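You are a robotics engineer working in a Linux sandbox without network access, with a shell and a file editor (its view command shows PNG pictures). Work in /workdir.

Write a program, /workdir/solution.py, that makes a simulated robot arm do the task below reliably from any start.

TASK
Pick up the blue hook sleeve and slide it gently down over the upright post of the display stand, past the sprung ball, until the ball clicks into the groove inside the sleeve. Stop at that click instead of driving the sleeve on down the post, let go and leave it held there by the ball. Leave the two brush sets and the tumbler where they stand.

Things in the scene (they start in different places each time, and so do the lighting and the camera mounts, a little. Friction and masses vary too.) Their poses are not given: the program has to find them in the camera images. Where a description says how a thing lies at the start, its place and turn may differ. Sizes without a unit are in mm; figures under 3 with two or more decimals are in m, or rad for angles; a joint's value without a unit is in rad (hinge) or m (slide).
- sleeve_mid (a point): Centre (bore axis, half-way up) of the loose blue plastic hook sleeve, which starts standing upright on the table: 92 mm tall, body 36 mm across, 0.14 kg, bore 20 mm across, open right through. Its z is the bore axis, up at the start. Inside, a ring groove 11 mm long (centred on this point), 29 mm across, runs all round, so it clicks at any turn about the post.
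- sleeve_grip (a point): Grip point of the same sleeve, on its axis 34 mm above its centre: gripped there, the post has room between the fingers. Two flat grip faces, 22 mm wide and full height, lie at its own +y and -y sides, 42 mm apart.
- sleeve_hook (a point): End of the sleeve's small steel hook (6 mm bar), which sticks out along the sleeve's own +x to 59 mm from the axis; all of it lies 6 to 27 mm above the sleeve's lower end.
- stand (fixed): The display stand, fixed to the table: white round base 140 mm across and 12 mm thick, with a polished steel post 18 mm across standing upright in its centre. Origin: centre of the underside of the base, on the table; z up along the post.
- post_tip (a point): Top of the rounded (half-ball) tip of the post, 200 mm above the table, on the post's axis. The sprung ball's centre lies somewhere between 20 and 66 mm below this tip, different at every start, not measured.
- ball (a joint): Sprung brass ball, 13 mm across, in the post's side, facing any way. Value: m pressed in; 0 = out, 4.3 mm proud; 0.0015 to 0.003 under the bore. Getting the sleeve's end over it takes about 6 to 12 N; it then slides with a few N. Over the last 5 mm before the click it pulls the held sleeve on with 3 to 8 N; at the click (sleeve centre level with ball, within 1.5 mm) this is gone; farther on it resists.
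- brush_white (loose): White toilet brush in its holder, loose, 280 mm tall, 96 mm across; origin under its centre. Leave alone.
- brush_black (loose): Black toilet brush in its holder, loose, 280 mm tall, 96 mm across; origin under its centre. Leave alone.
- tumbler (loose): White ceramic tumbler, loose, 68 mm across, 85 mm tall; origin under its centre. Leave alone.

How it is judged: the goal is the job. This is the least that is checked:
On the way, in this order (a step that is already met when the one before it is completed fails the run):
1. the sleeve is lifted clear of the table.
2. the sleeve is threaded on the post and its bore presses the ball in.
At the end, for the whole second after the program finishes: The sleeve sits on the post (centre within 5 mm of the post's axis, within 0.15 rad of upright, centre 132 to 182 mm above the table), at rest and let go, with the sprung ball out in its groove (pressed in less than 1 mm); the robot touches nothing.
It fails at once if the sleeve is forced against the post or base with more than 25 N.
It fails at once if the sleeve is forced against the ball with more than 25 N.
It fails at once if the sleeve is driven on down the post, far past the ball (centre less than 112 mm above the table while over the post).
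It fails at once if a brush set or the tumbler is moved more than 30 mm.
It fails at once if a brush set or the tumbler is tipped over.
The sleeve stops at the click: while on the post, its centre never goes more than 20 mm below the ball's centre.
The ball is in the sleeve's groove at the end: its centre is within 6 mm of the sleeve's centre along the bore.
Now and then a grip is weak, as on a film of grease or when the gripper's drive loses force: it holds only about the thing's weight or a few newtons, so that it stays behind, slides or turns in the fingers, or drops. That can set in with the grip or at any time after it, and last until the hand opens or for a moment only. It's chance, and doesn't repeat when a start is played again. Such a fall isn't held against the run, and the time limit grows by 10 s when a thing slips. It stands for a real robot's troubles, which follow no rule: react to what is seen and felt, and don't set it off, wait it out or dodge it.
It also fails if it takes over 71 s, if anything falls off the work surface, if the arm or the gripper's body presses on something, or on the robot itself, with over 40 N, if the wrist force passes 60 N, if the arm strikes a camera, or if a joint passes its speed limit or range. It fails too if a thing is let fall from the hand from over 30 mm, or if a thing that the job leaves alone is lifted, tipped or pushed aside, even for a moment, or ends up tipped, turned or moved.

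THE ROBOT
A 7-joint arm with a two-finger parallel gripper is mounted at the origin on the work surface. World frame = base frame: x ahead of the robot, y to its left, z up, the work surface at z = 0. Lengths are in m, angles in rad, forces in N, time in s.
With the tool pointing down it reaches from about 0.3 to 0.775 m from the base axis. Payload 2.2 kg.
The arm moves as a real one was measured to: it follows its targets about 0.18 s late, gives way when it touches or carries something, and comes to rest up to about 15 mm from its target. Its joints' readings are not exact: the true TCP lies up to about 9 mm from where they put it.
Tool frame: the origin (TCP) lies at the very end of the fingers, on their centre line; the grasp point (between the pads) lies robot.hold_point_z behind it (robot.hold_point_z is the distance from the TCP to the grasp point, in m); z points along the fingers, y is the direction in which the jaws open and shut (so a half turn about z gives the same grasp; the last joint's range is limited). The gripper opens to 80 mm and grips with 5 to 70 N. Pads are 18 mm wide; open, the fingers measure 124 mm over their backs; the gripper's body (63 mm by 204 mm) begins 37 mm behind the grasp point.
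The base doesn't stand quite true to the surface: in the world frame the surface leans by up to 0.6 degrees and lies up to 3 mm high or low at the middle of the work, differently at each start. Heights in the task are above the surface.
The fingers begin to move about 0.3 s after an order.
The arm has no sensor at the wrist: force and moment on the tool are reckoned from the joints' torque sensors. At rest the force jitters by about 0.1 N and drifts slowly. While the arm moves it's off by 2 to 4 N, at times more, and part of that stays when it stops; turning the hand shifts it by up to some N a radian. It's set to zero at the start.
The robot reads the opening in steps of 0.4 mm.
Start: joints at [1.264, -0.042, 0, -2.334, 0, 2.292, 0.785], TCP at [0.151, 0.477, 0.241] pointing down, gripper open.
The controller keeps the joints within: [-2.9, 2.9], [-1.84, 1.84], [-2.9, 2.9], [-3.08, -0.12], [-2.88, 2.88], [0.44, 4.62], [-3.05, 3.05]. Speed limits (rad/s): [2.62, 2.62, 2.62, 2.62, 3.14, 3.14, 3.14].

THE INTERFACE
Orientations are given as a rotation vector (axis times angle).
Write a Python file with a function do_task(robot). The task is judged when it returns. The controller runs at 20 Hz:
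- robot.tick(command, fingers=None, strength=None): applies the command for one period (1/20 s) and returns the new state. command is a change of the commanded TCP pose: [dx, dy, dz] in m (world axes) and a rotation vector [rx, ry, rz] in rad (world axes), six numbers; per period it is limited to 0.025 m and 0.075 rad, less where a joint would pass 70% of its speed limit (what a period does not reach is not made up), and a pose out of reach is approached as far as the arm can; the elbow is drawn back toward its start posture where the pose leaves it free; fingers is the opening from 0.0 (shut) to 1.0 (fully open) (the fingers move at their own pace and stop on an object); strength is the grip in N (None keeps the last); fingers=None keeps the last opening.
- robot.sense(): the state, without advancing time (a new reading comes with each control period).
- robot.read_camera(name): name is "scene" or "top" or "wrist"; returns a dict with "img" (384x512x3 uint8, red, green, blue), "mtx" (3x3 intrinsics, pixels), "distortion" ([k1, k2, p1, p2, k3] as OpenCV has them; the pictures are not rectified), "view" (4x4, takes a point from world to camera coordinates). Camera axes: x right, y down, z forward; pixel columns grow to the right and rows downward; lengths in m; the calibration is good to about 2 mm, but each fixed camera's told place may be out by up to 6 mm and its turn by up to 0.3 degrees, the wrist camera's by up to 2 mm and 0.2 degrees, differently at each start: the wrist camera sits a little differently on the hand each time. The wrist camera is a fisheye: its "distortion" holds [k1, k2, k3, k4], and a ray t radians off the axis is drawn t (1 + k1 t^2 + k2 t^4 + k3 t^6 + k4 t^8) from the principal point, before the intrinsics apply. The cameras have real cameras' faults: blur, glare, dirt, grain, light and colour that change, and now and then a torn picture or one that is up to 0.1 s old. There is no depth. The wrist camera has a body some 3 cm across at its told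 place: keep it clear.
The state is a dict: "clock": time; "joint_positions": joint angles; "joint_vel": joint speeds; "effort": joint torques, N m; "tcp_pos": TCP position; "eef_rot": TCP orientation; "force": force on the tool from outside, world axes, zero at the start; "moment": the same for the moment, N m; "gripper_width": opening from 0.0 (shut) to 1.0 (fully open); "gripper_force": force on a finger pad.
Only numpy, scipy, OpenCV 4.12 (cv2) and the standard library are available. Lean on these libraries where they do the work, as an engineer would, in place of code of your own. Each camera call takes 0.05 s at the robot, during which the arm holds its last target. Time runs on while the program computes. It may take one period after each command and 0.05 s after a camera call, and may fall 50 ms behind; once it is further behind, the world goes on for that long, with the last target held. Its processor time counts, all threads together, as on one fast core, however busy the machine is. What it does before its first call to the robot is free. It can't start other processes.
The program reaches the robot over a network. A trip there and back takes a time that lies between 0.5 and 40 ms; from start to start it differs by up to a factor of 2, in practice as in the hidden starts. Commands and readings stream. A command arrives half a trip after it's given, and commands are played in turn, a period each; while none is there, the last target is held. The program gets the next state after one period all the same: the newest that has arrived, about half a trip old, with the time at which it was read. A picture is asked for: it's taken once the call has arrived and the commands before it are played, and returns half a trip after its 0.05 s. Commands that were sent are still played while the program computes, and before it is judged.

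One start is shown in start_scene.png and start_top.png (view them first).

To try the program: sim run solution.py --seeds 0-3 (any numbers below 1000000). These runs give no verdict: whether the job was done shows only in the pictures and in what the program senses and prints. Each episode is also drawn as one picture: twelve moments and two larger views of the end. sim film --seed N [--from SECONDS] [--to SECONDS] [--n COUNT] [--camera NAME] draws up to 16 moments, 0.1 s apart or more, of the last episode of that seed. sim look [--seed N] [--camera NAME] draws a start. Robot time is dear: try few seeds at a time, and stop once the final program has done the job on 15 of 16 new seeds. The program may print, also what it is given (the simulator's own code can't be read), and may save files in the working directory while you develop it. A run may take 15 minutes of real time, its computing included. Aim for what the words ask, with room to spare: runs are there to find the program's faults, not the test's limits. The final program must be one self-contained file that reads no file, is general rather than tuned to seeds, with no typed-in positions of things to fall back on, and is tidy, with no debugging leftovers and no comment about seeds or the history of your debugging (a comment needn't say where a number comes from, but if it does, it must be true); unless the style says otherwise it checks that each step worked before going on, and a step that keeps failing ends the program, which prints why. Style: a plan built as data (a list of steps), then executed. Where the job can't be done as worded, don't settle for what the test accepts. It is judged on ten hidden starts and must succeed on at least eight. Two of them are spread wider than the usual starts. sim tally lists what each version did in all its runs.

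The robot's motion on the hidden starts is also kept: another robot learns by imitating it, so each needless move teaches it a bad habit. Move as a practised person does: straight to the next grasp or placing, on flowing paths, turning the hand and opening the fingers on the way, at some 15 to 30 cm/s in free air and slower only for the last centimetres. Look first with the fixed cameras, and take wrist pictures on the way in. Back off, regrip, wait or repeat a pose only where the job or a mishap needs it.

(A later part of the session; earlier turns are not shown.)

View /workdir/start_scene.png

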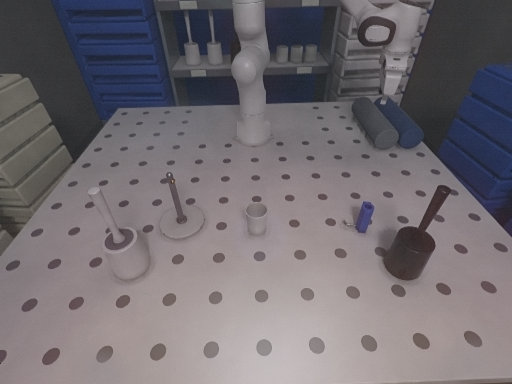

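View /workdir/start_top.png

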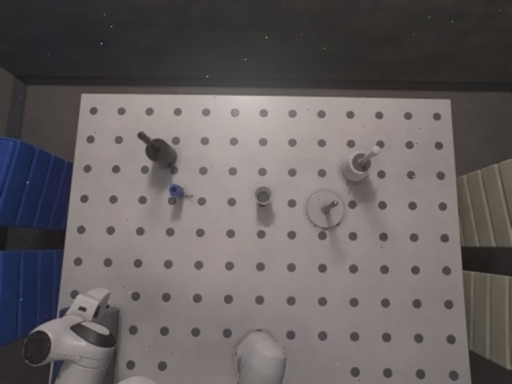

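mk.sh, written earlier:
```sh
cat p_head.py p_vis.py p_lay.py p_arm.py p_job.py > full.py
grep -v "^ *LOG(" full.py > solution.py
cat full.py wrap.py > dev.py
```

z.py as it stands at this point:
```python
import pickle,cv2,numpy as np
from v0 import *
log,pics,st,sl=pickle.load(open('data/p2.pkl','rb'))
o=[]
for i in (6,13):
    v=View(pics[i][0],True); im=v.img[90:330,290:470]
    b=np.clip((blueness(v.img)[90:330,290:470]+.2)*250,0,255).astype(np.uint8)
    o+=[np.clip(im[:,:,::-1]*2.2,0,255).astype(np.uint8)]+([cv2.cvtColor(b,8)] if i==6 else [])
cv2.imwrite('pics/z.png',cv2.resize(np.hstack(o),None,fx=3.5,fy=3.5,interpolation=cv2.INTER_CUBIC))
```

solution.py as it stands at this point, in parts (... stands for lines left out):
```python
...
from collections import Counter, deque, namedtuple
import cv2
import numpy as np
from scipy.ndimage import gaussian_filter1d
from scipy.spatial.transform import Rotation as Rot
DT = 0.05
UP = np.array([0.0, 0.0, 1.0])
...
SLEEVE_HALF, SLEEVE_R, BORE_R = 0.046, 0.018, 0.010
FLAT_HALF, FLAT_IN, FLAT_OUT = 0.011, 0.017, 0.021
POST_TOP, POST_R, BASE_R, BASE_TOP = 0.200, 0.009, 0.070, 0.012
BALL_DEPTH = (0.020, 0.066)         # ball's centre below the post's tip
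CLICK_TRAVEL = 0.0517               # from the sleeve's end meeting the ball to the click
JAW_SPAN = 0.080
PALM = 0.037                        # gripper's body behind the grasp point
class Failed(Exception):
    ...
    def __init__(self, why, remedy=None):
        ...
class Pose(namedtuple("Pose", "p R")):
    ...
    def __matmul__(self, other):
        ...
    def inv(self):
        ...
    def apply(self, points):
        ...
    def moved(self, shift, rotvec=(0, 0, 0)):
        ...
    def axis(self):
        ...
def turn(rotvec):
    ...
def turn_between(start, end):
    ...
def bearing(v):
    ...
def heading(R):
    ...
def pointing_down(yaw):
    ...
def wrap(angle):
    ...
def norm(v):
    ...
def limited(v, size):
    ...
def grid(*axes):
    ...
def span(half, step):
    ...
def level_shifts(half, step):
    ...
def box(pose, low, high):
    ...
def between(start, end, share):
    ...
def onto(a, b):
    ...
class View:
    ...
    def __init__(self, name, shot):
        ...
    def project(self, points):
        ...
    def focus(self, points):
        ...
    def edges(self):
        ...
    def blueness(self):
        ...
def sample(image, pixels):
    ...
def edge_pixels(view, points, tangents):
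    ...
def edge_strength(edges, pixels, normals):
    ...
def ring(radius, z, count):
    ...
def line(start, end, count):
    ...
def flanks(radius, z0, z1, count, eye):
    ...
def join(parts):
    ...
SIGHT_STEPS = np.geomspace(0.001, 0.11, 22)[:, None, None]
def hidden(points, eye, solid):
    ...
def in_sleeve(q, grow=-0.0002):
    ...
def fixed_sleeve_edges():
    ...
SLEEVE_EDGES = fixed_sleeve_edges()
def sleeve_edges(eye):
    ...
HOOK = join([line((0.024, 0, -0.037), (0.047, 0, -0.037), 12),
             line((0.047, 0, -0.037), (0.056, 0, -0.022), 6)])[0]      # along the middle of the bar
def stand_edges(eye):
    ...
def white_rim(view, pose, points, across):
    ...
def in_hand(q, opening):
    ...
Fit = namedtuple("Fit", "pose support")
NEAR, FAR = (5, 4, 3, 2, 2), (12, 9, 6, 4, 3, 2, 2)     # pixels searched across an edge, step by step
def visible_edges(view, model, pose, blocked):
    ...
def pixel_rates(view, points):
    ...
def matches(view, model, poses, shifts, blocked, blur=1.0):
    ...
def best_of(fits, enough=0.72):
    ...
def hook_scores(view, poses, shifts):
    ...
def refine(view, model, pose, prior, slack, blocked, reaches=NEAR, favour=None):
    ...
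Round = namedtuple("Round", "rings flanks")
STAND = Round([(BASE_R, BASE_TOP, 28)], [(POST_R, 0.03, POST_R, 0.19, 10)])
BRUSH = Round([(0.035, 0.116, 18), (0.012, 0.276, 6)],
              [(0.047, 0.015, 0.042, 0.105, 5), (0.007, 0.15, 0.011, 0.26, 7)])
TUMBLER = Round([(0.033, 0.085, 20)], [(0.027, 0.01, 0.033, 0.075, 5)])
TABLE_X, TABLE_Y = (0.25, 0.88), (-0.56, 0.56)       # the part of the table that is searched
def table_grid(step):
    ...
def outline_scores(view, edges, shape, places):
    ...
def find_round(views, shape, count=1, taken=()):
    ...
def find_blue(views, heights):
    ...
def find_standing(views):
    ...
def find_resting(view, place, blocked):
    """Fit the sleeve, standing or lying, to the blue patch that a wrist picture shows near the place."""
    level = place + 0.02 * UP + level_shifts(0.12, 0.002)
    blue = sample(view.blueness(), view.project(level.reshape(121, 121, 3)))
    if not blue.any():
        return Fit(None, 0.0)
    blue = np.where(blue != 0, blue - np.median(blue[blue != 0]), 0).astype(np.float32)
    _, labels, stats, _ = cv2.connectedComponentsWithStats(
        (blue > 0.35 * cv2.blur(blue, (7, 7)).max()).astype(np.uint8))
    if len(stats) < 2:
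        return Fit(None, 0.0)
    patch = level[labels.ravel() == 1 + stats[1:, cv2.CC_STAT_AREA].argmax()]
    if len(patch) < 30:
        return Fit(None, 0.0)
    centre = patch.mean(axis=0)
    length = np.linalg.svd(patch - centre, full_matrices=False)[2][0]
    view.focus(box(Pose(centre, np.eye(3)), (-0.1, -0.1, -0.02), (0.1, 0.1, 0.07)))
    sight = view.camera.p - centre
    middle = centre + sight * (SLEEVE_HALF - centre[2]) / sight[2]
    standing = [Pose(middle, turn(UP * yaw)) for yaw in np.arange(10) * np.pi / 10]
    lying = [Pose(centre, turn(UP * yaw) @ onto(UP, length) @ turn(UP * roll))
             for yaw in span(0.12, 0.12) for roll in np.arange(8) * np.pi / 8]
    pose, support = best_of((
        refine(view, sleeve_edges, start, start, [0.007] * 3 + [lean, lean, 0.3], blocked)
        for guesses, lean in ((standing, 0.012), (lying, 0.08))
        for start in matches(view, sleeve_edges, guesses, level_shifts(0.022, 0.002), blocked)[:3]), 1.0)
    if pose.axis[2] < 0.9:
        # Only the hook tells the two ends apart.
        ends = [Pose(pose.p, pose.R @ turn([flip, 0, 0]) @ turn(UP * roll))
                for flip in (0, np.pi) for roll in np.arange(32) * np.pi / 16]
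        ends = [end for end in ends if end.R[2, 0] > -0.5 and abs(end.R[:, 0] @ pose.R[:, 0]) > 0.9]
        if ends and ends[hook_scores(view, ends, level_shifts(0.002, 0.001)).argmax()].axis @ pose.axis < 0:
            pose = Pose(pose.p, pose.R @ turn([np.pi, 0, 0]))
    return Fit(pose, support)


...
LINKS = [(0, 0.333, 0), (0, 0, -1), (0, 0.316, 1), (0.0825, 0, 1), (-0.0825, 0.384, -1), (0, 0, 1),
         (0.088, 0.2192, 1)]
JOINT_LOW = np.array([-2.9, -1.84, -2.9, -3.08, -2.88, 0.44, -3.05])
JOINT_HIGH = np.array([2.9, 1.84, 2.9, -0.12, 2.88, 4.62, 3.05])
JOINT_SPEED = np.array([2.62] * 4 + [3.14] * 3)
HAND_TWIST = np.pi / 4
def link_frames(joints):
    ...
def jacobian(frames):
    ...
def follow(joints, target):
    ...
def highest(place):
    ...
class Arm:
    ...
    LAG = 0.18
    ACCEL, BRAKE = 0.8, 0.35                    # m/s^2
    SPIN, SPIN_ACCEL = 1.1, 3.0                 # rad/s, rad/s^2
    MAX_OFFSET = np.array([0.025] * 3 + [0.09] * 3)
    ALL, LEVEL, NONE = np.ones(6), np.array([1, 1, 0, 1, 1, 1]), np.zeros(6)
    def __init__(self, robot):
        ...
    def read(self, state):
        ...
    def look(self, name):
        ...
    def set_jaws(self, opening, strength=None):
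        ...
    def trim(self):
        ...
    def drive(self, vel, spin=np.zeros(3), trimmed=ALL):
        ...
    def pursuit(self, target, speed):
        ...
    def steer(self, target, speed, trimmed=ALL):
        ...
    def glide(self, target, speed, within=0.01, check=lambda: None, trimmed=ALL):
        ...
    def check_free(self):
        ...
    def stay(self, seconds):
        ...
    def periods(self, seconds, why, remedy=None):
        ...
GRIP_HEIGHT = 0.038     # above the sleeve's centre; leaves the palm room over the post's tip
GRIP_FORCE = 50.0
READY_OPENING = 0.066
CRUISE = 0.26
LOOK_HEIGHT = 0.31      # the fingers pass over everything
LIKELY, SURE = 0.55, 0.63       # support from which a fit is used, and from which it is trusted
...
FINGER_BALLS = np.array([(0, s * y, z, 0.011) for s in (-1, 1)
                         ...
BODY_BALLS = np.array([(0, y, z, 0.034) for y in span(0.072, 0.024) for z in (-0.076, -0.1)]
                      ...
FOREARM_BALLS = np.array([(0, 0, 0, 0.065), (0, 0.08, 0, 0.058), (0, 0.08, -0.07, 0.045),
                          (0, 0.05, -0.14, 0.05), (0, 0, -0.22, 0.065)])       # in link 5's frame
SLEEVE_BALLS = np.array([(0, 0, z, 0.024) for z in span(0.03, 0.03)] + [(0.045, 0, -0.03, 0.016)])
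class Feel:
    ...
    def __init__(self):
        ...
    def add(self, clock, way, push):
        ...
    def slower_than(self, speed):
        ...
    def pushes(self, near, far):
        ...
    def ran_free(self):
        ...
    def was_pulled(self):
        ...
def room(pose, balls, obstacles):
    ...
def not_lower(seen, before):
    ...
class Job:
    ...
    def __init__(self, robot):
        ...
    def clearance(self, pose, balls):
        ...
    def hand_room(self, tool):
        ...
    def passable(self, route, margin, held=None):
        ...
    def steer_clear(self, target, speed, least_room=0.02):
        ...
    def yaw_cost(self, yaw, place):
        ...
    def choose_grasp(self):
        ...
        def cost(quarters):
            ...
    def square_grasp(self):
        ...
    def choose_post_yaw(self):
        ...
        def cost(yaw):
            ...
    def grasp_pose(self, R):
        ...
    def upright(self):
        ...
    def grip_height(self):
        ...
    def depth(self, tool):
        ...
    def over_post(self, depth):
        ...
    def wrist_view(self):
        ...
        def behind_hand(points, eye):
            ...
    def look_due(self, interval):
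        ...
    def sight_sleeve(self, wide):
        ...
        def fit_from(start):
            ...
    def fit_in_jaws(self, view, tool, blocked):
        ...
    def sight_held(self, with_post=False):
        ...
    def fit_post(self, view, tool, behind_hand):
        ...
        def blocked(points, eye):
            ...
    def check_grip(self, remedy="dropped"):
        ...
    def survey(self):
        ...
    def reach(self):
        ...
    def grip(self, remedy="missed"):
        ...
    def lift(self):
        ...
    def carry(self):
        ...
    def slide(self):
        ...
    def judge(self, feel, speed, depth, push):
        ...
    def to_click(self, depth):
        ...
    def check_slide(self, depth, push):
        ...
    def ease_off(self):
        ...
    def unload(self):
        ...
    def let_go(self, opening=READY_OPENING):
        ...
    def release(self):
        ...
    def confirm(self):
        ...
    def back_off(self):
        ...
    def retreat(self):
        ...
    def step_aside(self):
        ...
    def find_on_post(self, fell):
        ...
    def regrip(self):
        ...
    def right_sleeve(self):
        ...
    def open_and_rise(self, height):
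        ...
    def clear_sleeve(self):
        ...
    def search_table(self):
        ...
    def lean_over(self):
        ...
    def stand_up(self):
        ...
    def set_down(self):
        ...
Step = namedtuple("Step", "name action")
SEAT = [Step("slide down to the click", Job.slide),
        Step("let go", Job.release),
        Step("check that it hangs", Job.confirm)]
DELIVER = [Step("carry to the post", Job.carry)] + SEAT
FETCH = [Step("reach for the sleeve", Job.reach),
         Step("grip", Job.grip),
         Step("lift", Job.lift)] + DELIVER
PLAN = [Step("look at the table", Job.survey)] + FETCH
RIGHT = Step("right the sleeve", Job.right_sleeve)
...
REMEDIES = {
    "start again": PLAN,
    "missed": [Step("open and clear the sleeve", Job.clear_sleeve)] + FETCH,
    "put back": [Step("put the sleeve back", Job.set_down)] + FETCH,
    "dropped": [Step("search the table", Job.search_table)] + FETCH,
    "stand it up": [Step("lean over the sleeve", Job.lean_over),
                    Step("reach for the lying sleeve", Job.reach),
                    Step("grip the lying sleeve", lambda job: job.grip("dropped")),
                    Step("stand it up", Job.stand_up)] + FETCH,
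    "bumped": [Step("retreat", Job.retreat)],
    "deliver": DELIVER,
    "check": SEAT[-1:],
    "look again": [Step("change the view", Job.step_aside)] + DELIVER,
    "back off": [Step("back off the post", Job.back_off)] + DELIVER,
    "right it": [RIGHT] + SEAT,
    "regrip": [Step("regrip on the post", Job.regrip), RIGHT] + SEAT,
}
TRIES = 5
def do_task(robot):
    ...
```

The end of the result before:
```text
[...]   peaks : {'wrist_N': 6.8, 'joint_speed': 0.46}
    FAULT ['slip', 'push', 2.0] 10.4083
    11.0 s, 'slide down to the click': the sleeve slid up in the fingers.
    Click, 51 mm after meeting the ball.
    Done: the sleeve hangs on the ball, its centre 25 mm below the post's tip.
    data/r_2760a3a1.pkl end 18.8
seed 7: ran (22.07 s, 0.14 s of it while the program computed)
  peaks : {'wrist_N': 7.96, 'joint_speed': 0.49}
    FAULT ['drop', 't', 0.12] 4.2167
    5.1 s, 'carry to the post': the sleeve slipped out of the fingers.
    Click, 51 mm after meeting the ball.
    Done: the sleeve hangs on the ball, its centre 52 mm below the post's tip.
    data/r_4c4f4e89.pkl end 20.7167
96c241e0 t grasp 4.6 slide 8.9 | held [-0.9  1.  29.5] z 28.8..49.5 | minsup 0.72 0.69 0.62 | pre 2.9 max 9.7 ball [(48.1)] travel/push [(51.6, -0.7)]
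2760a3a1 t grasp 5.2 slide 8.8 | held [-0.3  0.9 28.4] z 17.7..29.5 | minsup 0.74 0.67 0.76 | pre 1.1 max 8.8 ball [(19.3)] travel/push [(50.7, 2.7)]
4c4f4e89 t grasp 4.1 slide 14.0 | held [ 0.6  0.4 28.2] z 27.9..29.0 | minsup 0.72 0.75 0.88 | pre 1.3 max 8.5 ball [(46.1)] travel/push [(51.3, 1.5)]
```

```bash
cd /workdir; sed -i 's/^    """Fit the sleeve, standing or lying, to the blue patch that a wrist picture shows near the place."""/    """Fit the sleeve, standing or lying, to the blue patch in a wrist picture near the place."""/' p_lay.py; sh mk.sh; md5sum solution.py; sim run solution.py --seeds 1000-1007 > v1.txt; grep -v "printed:\|drawn" v1.txt | sed 's/(forces smoothed.*limit)//'; python3 - <<'E'
import cv2,numpy as np,re
fs=re.findall(r'picture: (\S+)',open('v1.txt').read()); ims=[]
for f in fs:
    a=cv2.imread(f); ims.append(np.hstack([a[675:,150:480],cv2.resize(a[450:675,900:1200],None,fx=2,fy=2)]))
cv2.imwrite('pics/z.png',np.vstack([np.hstack(ims[i:i+2]) for i in range(0,len(ims),2)]))
E
```

View /workdir/pics/z.png

```text
b144e275b557ba2f7338d7681aab583f  solution.py
seed 1000: ran (16.09 s, 0.07 s of it while the program computed)
  peaks : {'wrist_N': 8.85, 'joint_speed': 0.5}
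    Click, 53 mm after meeting the ball.
    Done: the sleeve hangs on the ball, its centre 55 mm below the post's tip.
seed 1001: ran (15.6 s, 0.28 s of it while the program computed)
  peaks : {'wrist_N': 5.22, 'joint_speed': 0.4}
    Click, 52 mm after meeting the ball.
    Done: the sleeve hangs on the ball, its centre 18 mm below the post's tip.
seed 1002: ran (16.02 s, 0.07 s of it while the program computed)
  peaks : {'wrist_N': 6.46, 'joint_speed': 0.3}
    Click, 51 mm after meeting the ball.
    Done: the sleeve hangs on the ball, its centre 48 mm below the post's tip.
seed 1003: ran (16.83 s, 0.12 s of it while the program computed)
  peaks : {'wrist_N': 7.12, 'joint_speed': 0.27}
    Click, 52 mm after meeting the ball.
    Done: the sleeve hangs on the ball, its centre 60 mm below the post's tip.
seed 1004: ran (16.3 s, 0.07 s of it while the program computed)
  peaks : {'wrist_N': 7.6, 'joint_speed': 0.25}
    Click, 52 mm after meeting the ball.
    Done: the sleeve hangs on the ball, its centre 56 mm below the post's tip.
seed 1005: ran (17.05 s, 0.07 s of it while the program computed)
  peaks : {'wrist_N': 8.61, 'joint_speed': 0.4}
    Click, 51 mm after meeting the ball.
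    Done: the sleeve hangs on the ball, its centre 58 mm below the post's tip.
seed 1006: ran (14.95 s)
  peaks : {'wrist_N': 7.06, 'joint_speed': 0.22}
    Click, 52 mm after meeting the ball.
    Done: the sleeve hangs on the ball, its centre 27 mm below the post's tip.
seed 1007: ran (14.95 s, 0.07 s of it while the program computed)
  peaks : {'wrist_N': 10.61, 'joint_speed': 0.33}
    Click, 52 mm after meeting the ball.
    Done: the sleeve hangs on the ball, its centre 43 mm below the post's tip.
8 run
```

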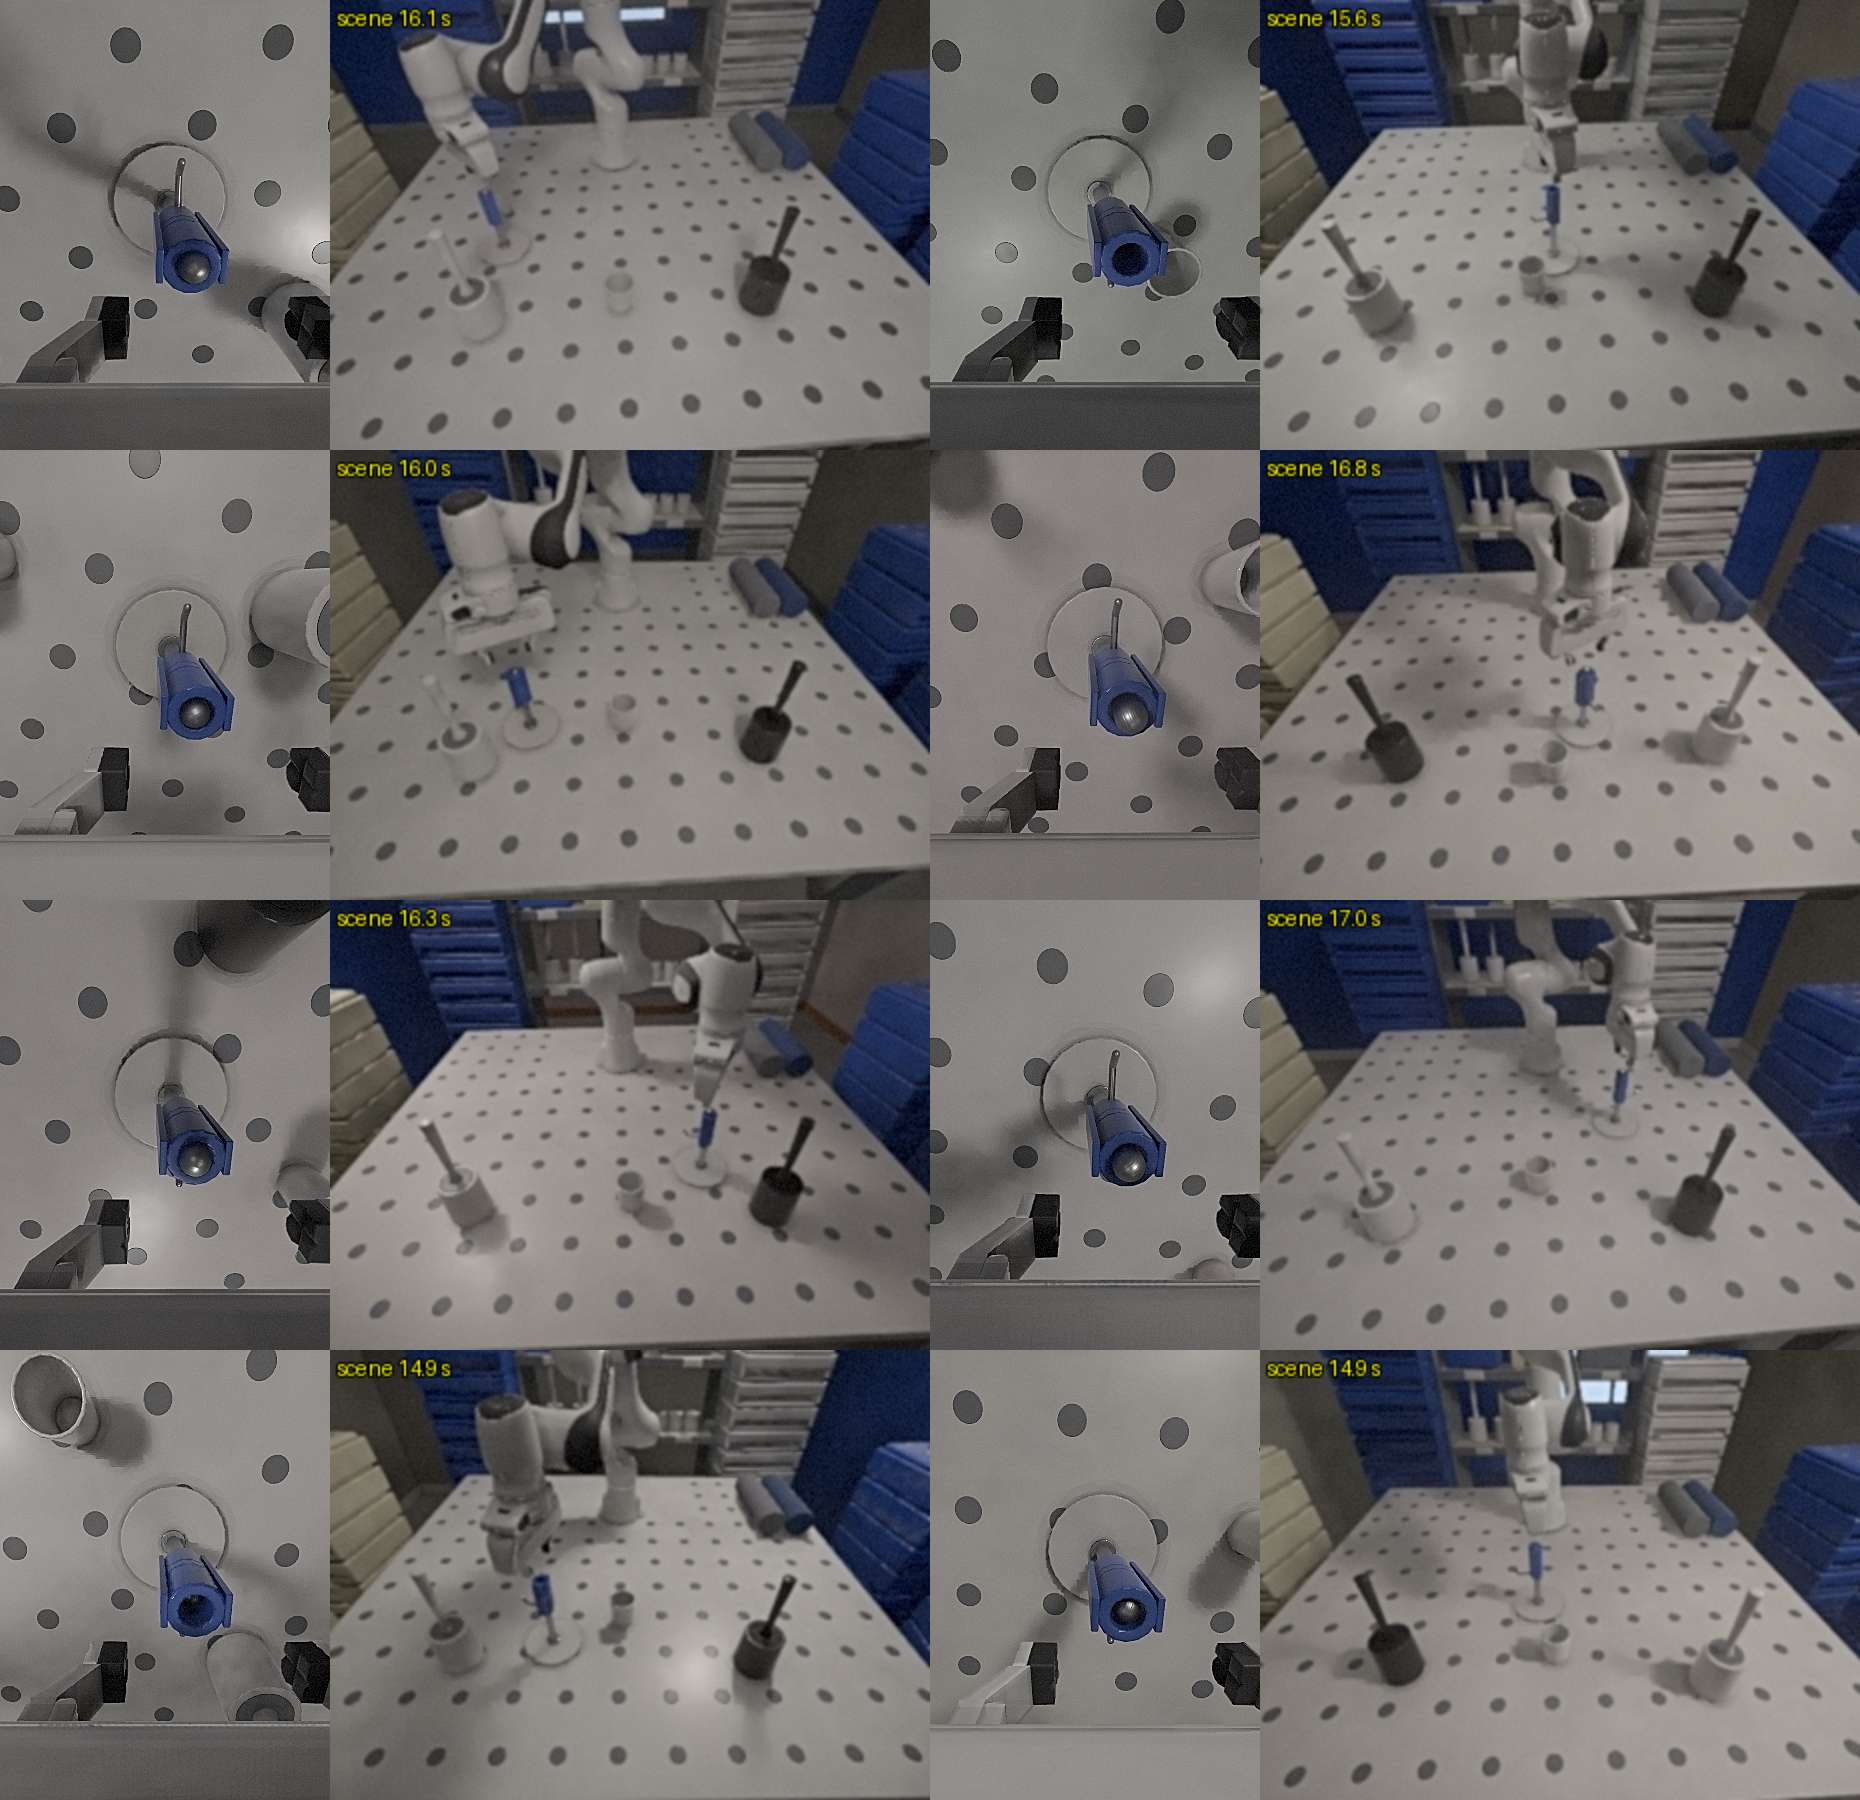

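```bash
cd /workdir; sim run solution.py --seeds 1008-1015 > v2.txt; grep -v "printed:\|drawn" v2.txt | sed 's/(forces smoothed.*limit)//'; python3 - <<'E'
import cv2,numpy as np,re
fs=re.findall(r'picture: (\S+)',open('v2.txt').read()); ims=[]
for f in fs:
    a=cv2.imread(f); ims.append(np.hstack([a[675:,150:480],cv2.resize(a[0:225,0:300],None,fx=1,fy=2)*0+np.vstack([a[0:225,0:300],a[450:675,900:1200]])]))
cv2.imwrite('pics/z.png',np.vstack([np.hstack(ims[i:i+2]) for i in range(0,len(ims),2)]))
E
sim tally solution.py; md5sum solution.py; grep -n -i "seed\|LOG(\|open(" solution.py
```

View /workdir/pics/z.png

```text
seed 1008: ran (15.45 s, 0.07 s of it while the program computed)
  peaks : {'wrist_N': 5.23, 'joint_speed': 0.47}
    Click, 52 mm after meeting the ball.
    Done: the sleeve hangs on the ball, its centre 55 mm below the post's tip.
seed 1009: ran (18.53 s, 0.12 s of it while the program computed)
  peaks : {'wrist_N': 7.85, 'joint_speed': 0.27}
    Click, 52 mm after meeting the ball.
    Done: the sleeve hangs on the ball, its centre 63 mm below the post's tip.
seed 1010: ran (18.23 s, 0.17 s of it while the program computed)
  peaks : {'wrist_N': 5.47, 'joint_speed': 0.52}
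    9.2 s, 'slide down to the click': the sleeve slid up in the fingers.
    Click, 53 mm after meeting the ball.
    Done: the sleeve hangs on the ball, its centre 24 mm below the post's tip.
seed 1011: ran (15.82 s, 0.13 s of it while the program computed)
  peaks : {'wrist_N': 6.44, 'joint_speed': 0.51}
    Click, 52 mm after meeting the ball.
    Done: the sleeve hangs on the ball, its centre 49 mm below the post's tip.
seed 1012: ran (17.4 s, 0.07 s of it while the program computed)
  peaks : {'wrist_N': 5.05, 'joint_speed': 0.44}
    Click, 51 mm after meeting the ball.
    Done: the sleeve hangs on the ball, its centre 56 mm below the post's tip.
seed 1013: ran (17.02 s, 0.24 s of it while the program computed)
  peaks : {'wrist_N': 7.94, 'joint_speed': 0.26}
    Click, 52 mm after meeting the ball.
    Done: the sleeve hangs on the ball, its centre 60 mm below the post's tip.
seed 1014: ran (17.57 s, 0.11 s of it while the program computed)
  peaks : {'wrist_N': 13.21, 'joint_speed': 0.25}
    Click, 53 mm after meeting the ball.
    Done: the sleeve hangs on the ball, its centre 44 mm below the post's tip.
seed 1015: ran (17.02 s, 0.15 s of it while the program computed)
  peaks : {'wrist_N': 5.35, 'joint_speed': 0.2}
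    Click, 52 mm after meeting the ball.
    Done: the sleeve hangs on the ball, its centre 61 mm below the post's tip.
8 run
version 1, probe.py: 12 runs, on seeds 0-11; peak wrist force 0 N, highest fall 0 mm, largest shift of a thing to be left alone 0 mm
version 2, probe2.py: 1 runs, on seeds 1; peak wrist force 2 N, highest fall 0 mm, largest shift of a thing to be left alone 0 mm
version 3, dev.py: 1 runs, on seeds 1; peak wrist force 6 N, highest fall 0 mm, largest shift of a thing to be left alone 0 mm
version 4, dev.py: 4 runs, on seeds 0-3; peak wrist force 8 N, highest fall 0 mm, largest shift of a thing to be left alone 0 mm
version 5, dev.py: 6 runs, on seeds 0,4-8; peak wrist force 12 N, highest fall 0 mm, largest shift of a thing to be left alone 0 mm
version 6, dev.py: 6 runs, on seeds 4,8-12; peak wrist force 9 N, highest fall 0 mm, largest shift of a thing to be left alone 0 mm
version 7, dev.py: 5 runs, on seeds 1-2,5-7; peak wrist force 18 N, highest fall 186 mm, largest shift of a thing to be left alone 0 mm
version 8, dev.py: 6 runs, on seeds 0,3,6,8-10; peak wrist force 18 N, highest fall 243 mm, largest shift of a thing to be left alone 0 mm
version 9, dev.py: 5 runs, on seeds 4,8,10-12; peak wrist force 17 N, highest fall 241 mm, largest shift of a thing to be left alone 2 mm
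version 10, dev.py: 4 runs, on seeds 20-23; peak wrist force 8 N, highest fall 0 mm, largest shift of a thing to be left alone 0 mm
version 11, dev.py: 3 runs, on seeds 5-7; peak wrist force 10 N, highest fall 16 mm, largest shift of a thing to be left alone 0 mm
version 12, solution.py as it stands: 16 runs, on seeds 1000-1015; peak wrist force 13 N, highest fall 0 mm, largest shift of a thing to be left alone 0 mm
b144e275b557ba2f7338d7681aab583f  solution.py
154:            img = cv2.log(cv2.GaussianBlur(self.img[self.window].astype(np.float32), (5, 5), 0.8) + 12)
166:        img = cv2.log(cv2.GaussianBlur(self.img.astype(np.float32), (5, 5), 1.0) + 8)
343:    grey = cv2.log(cv2.cvtColor(view.img, cv2.COLOR_RGB2GRAY).astype(np.float32) + 12)
```

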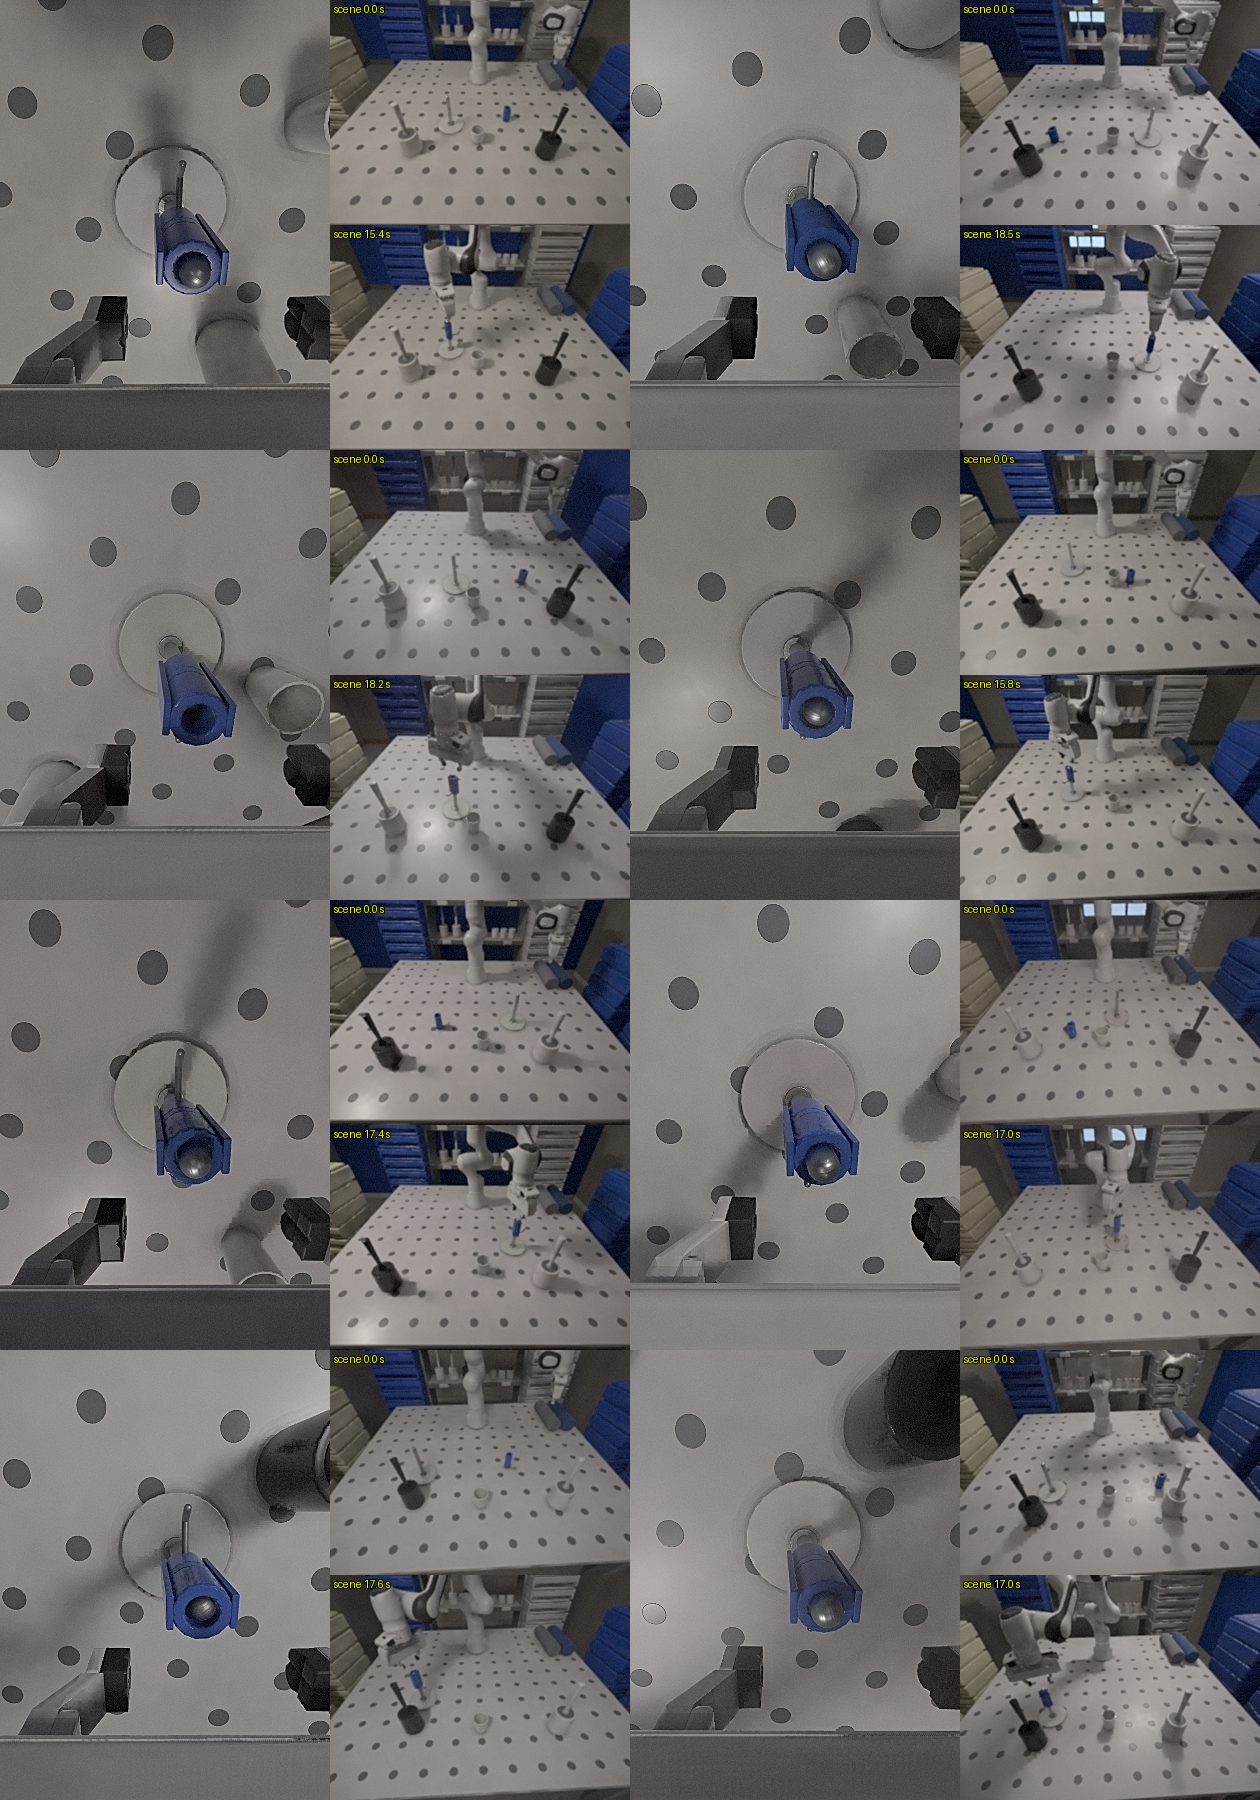

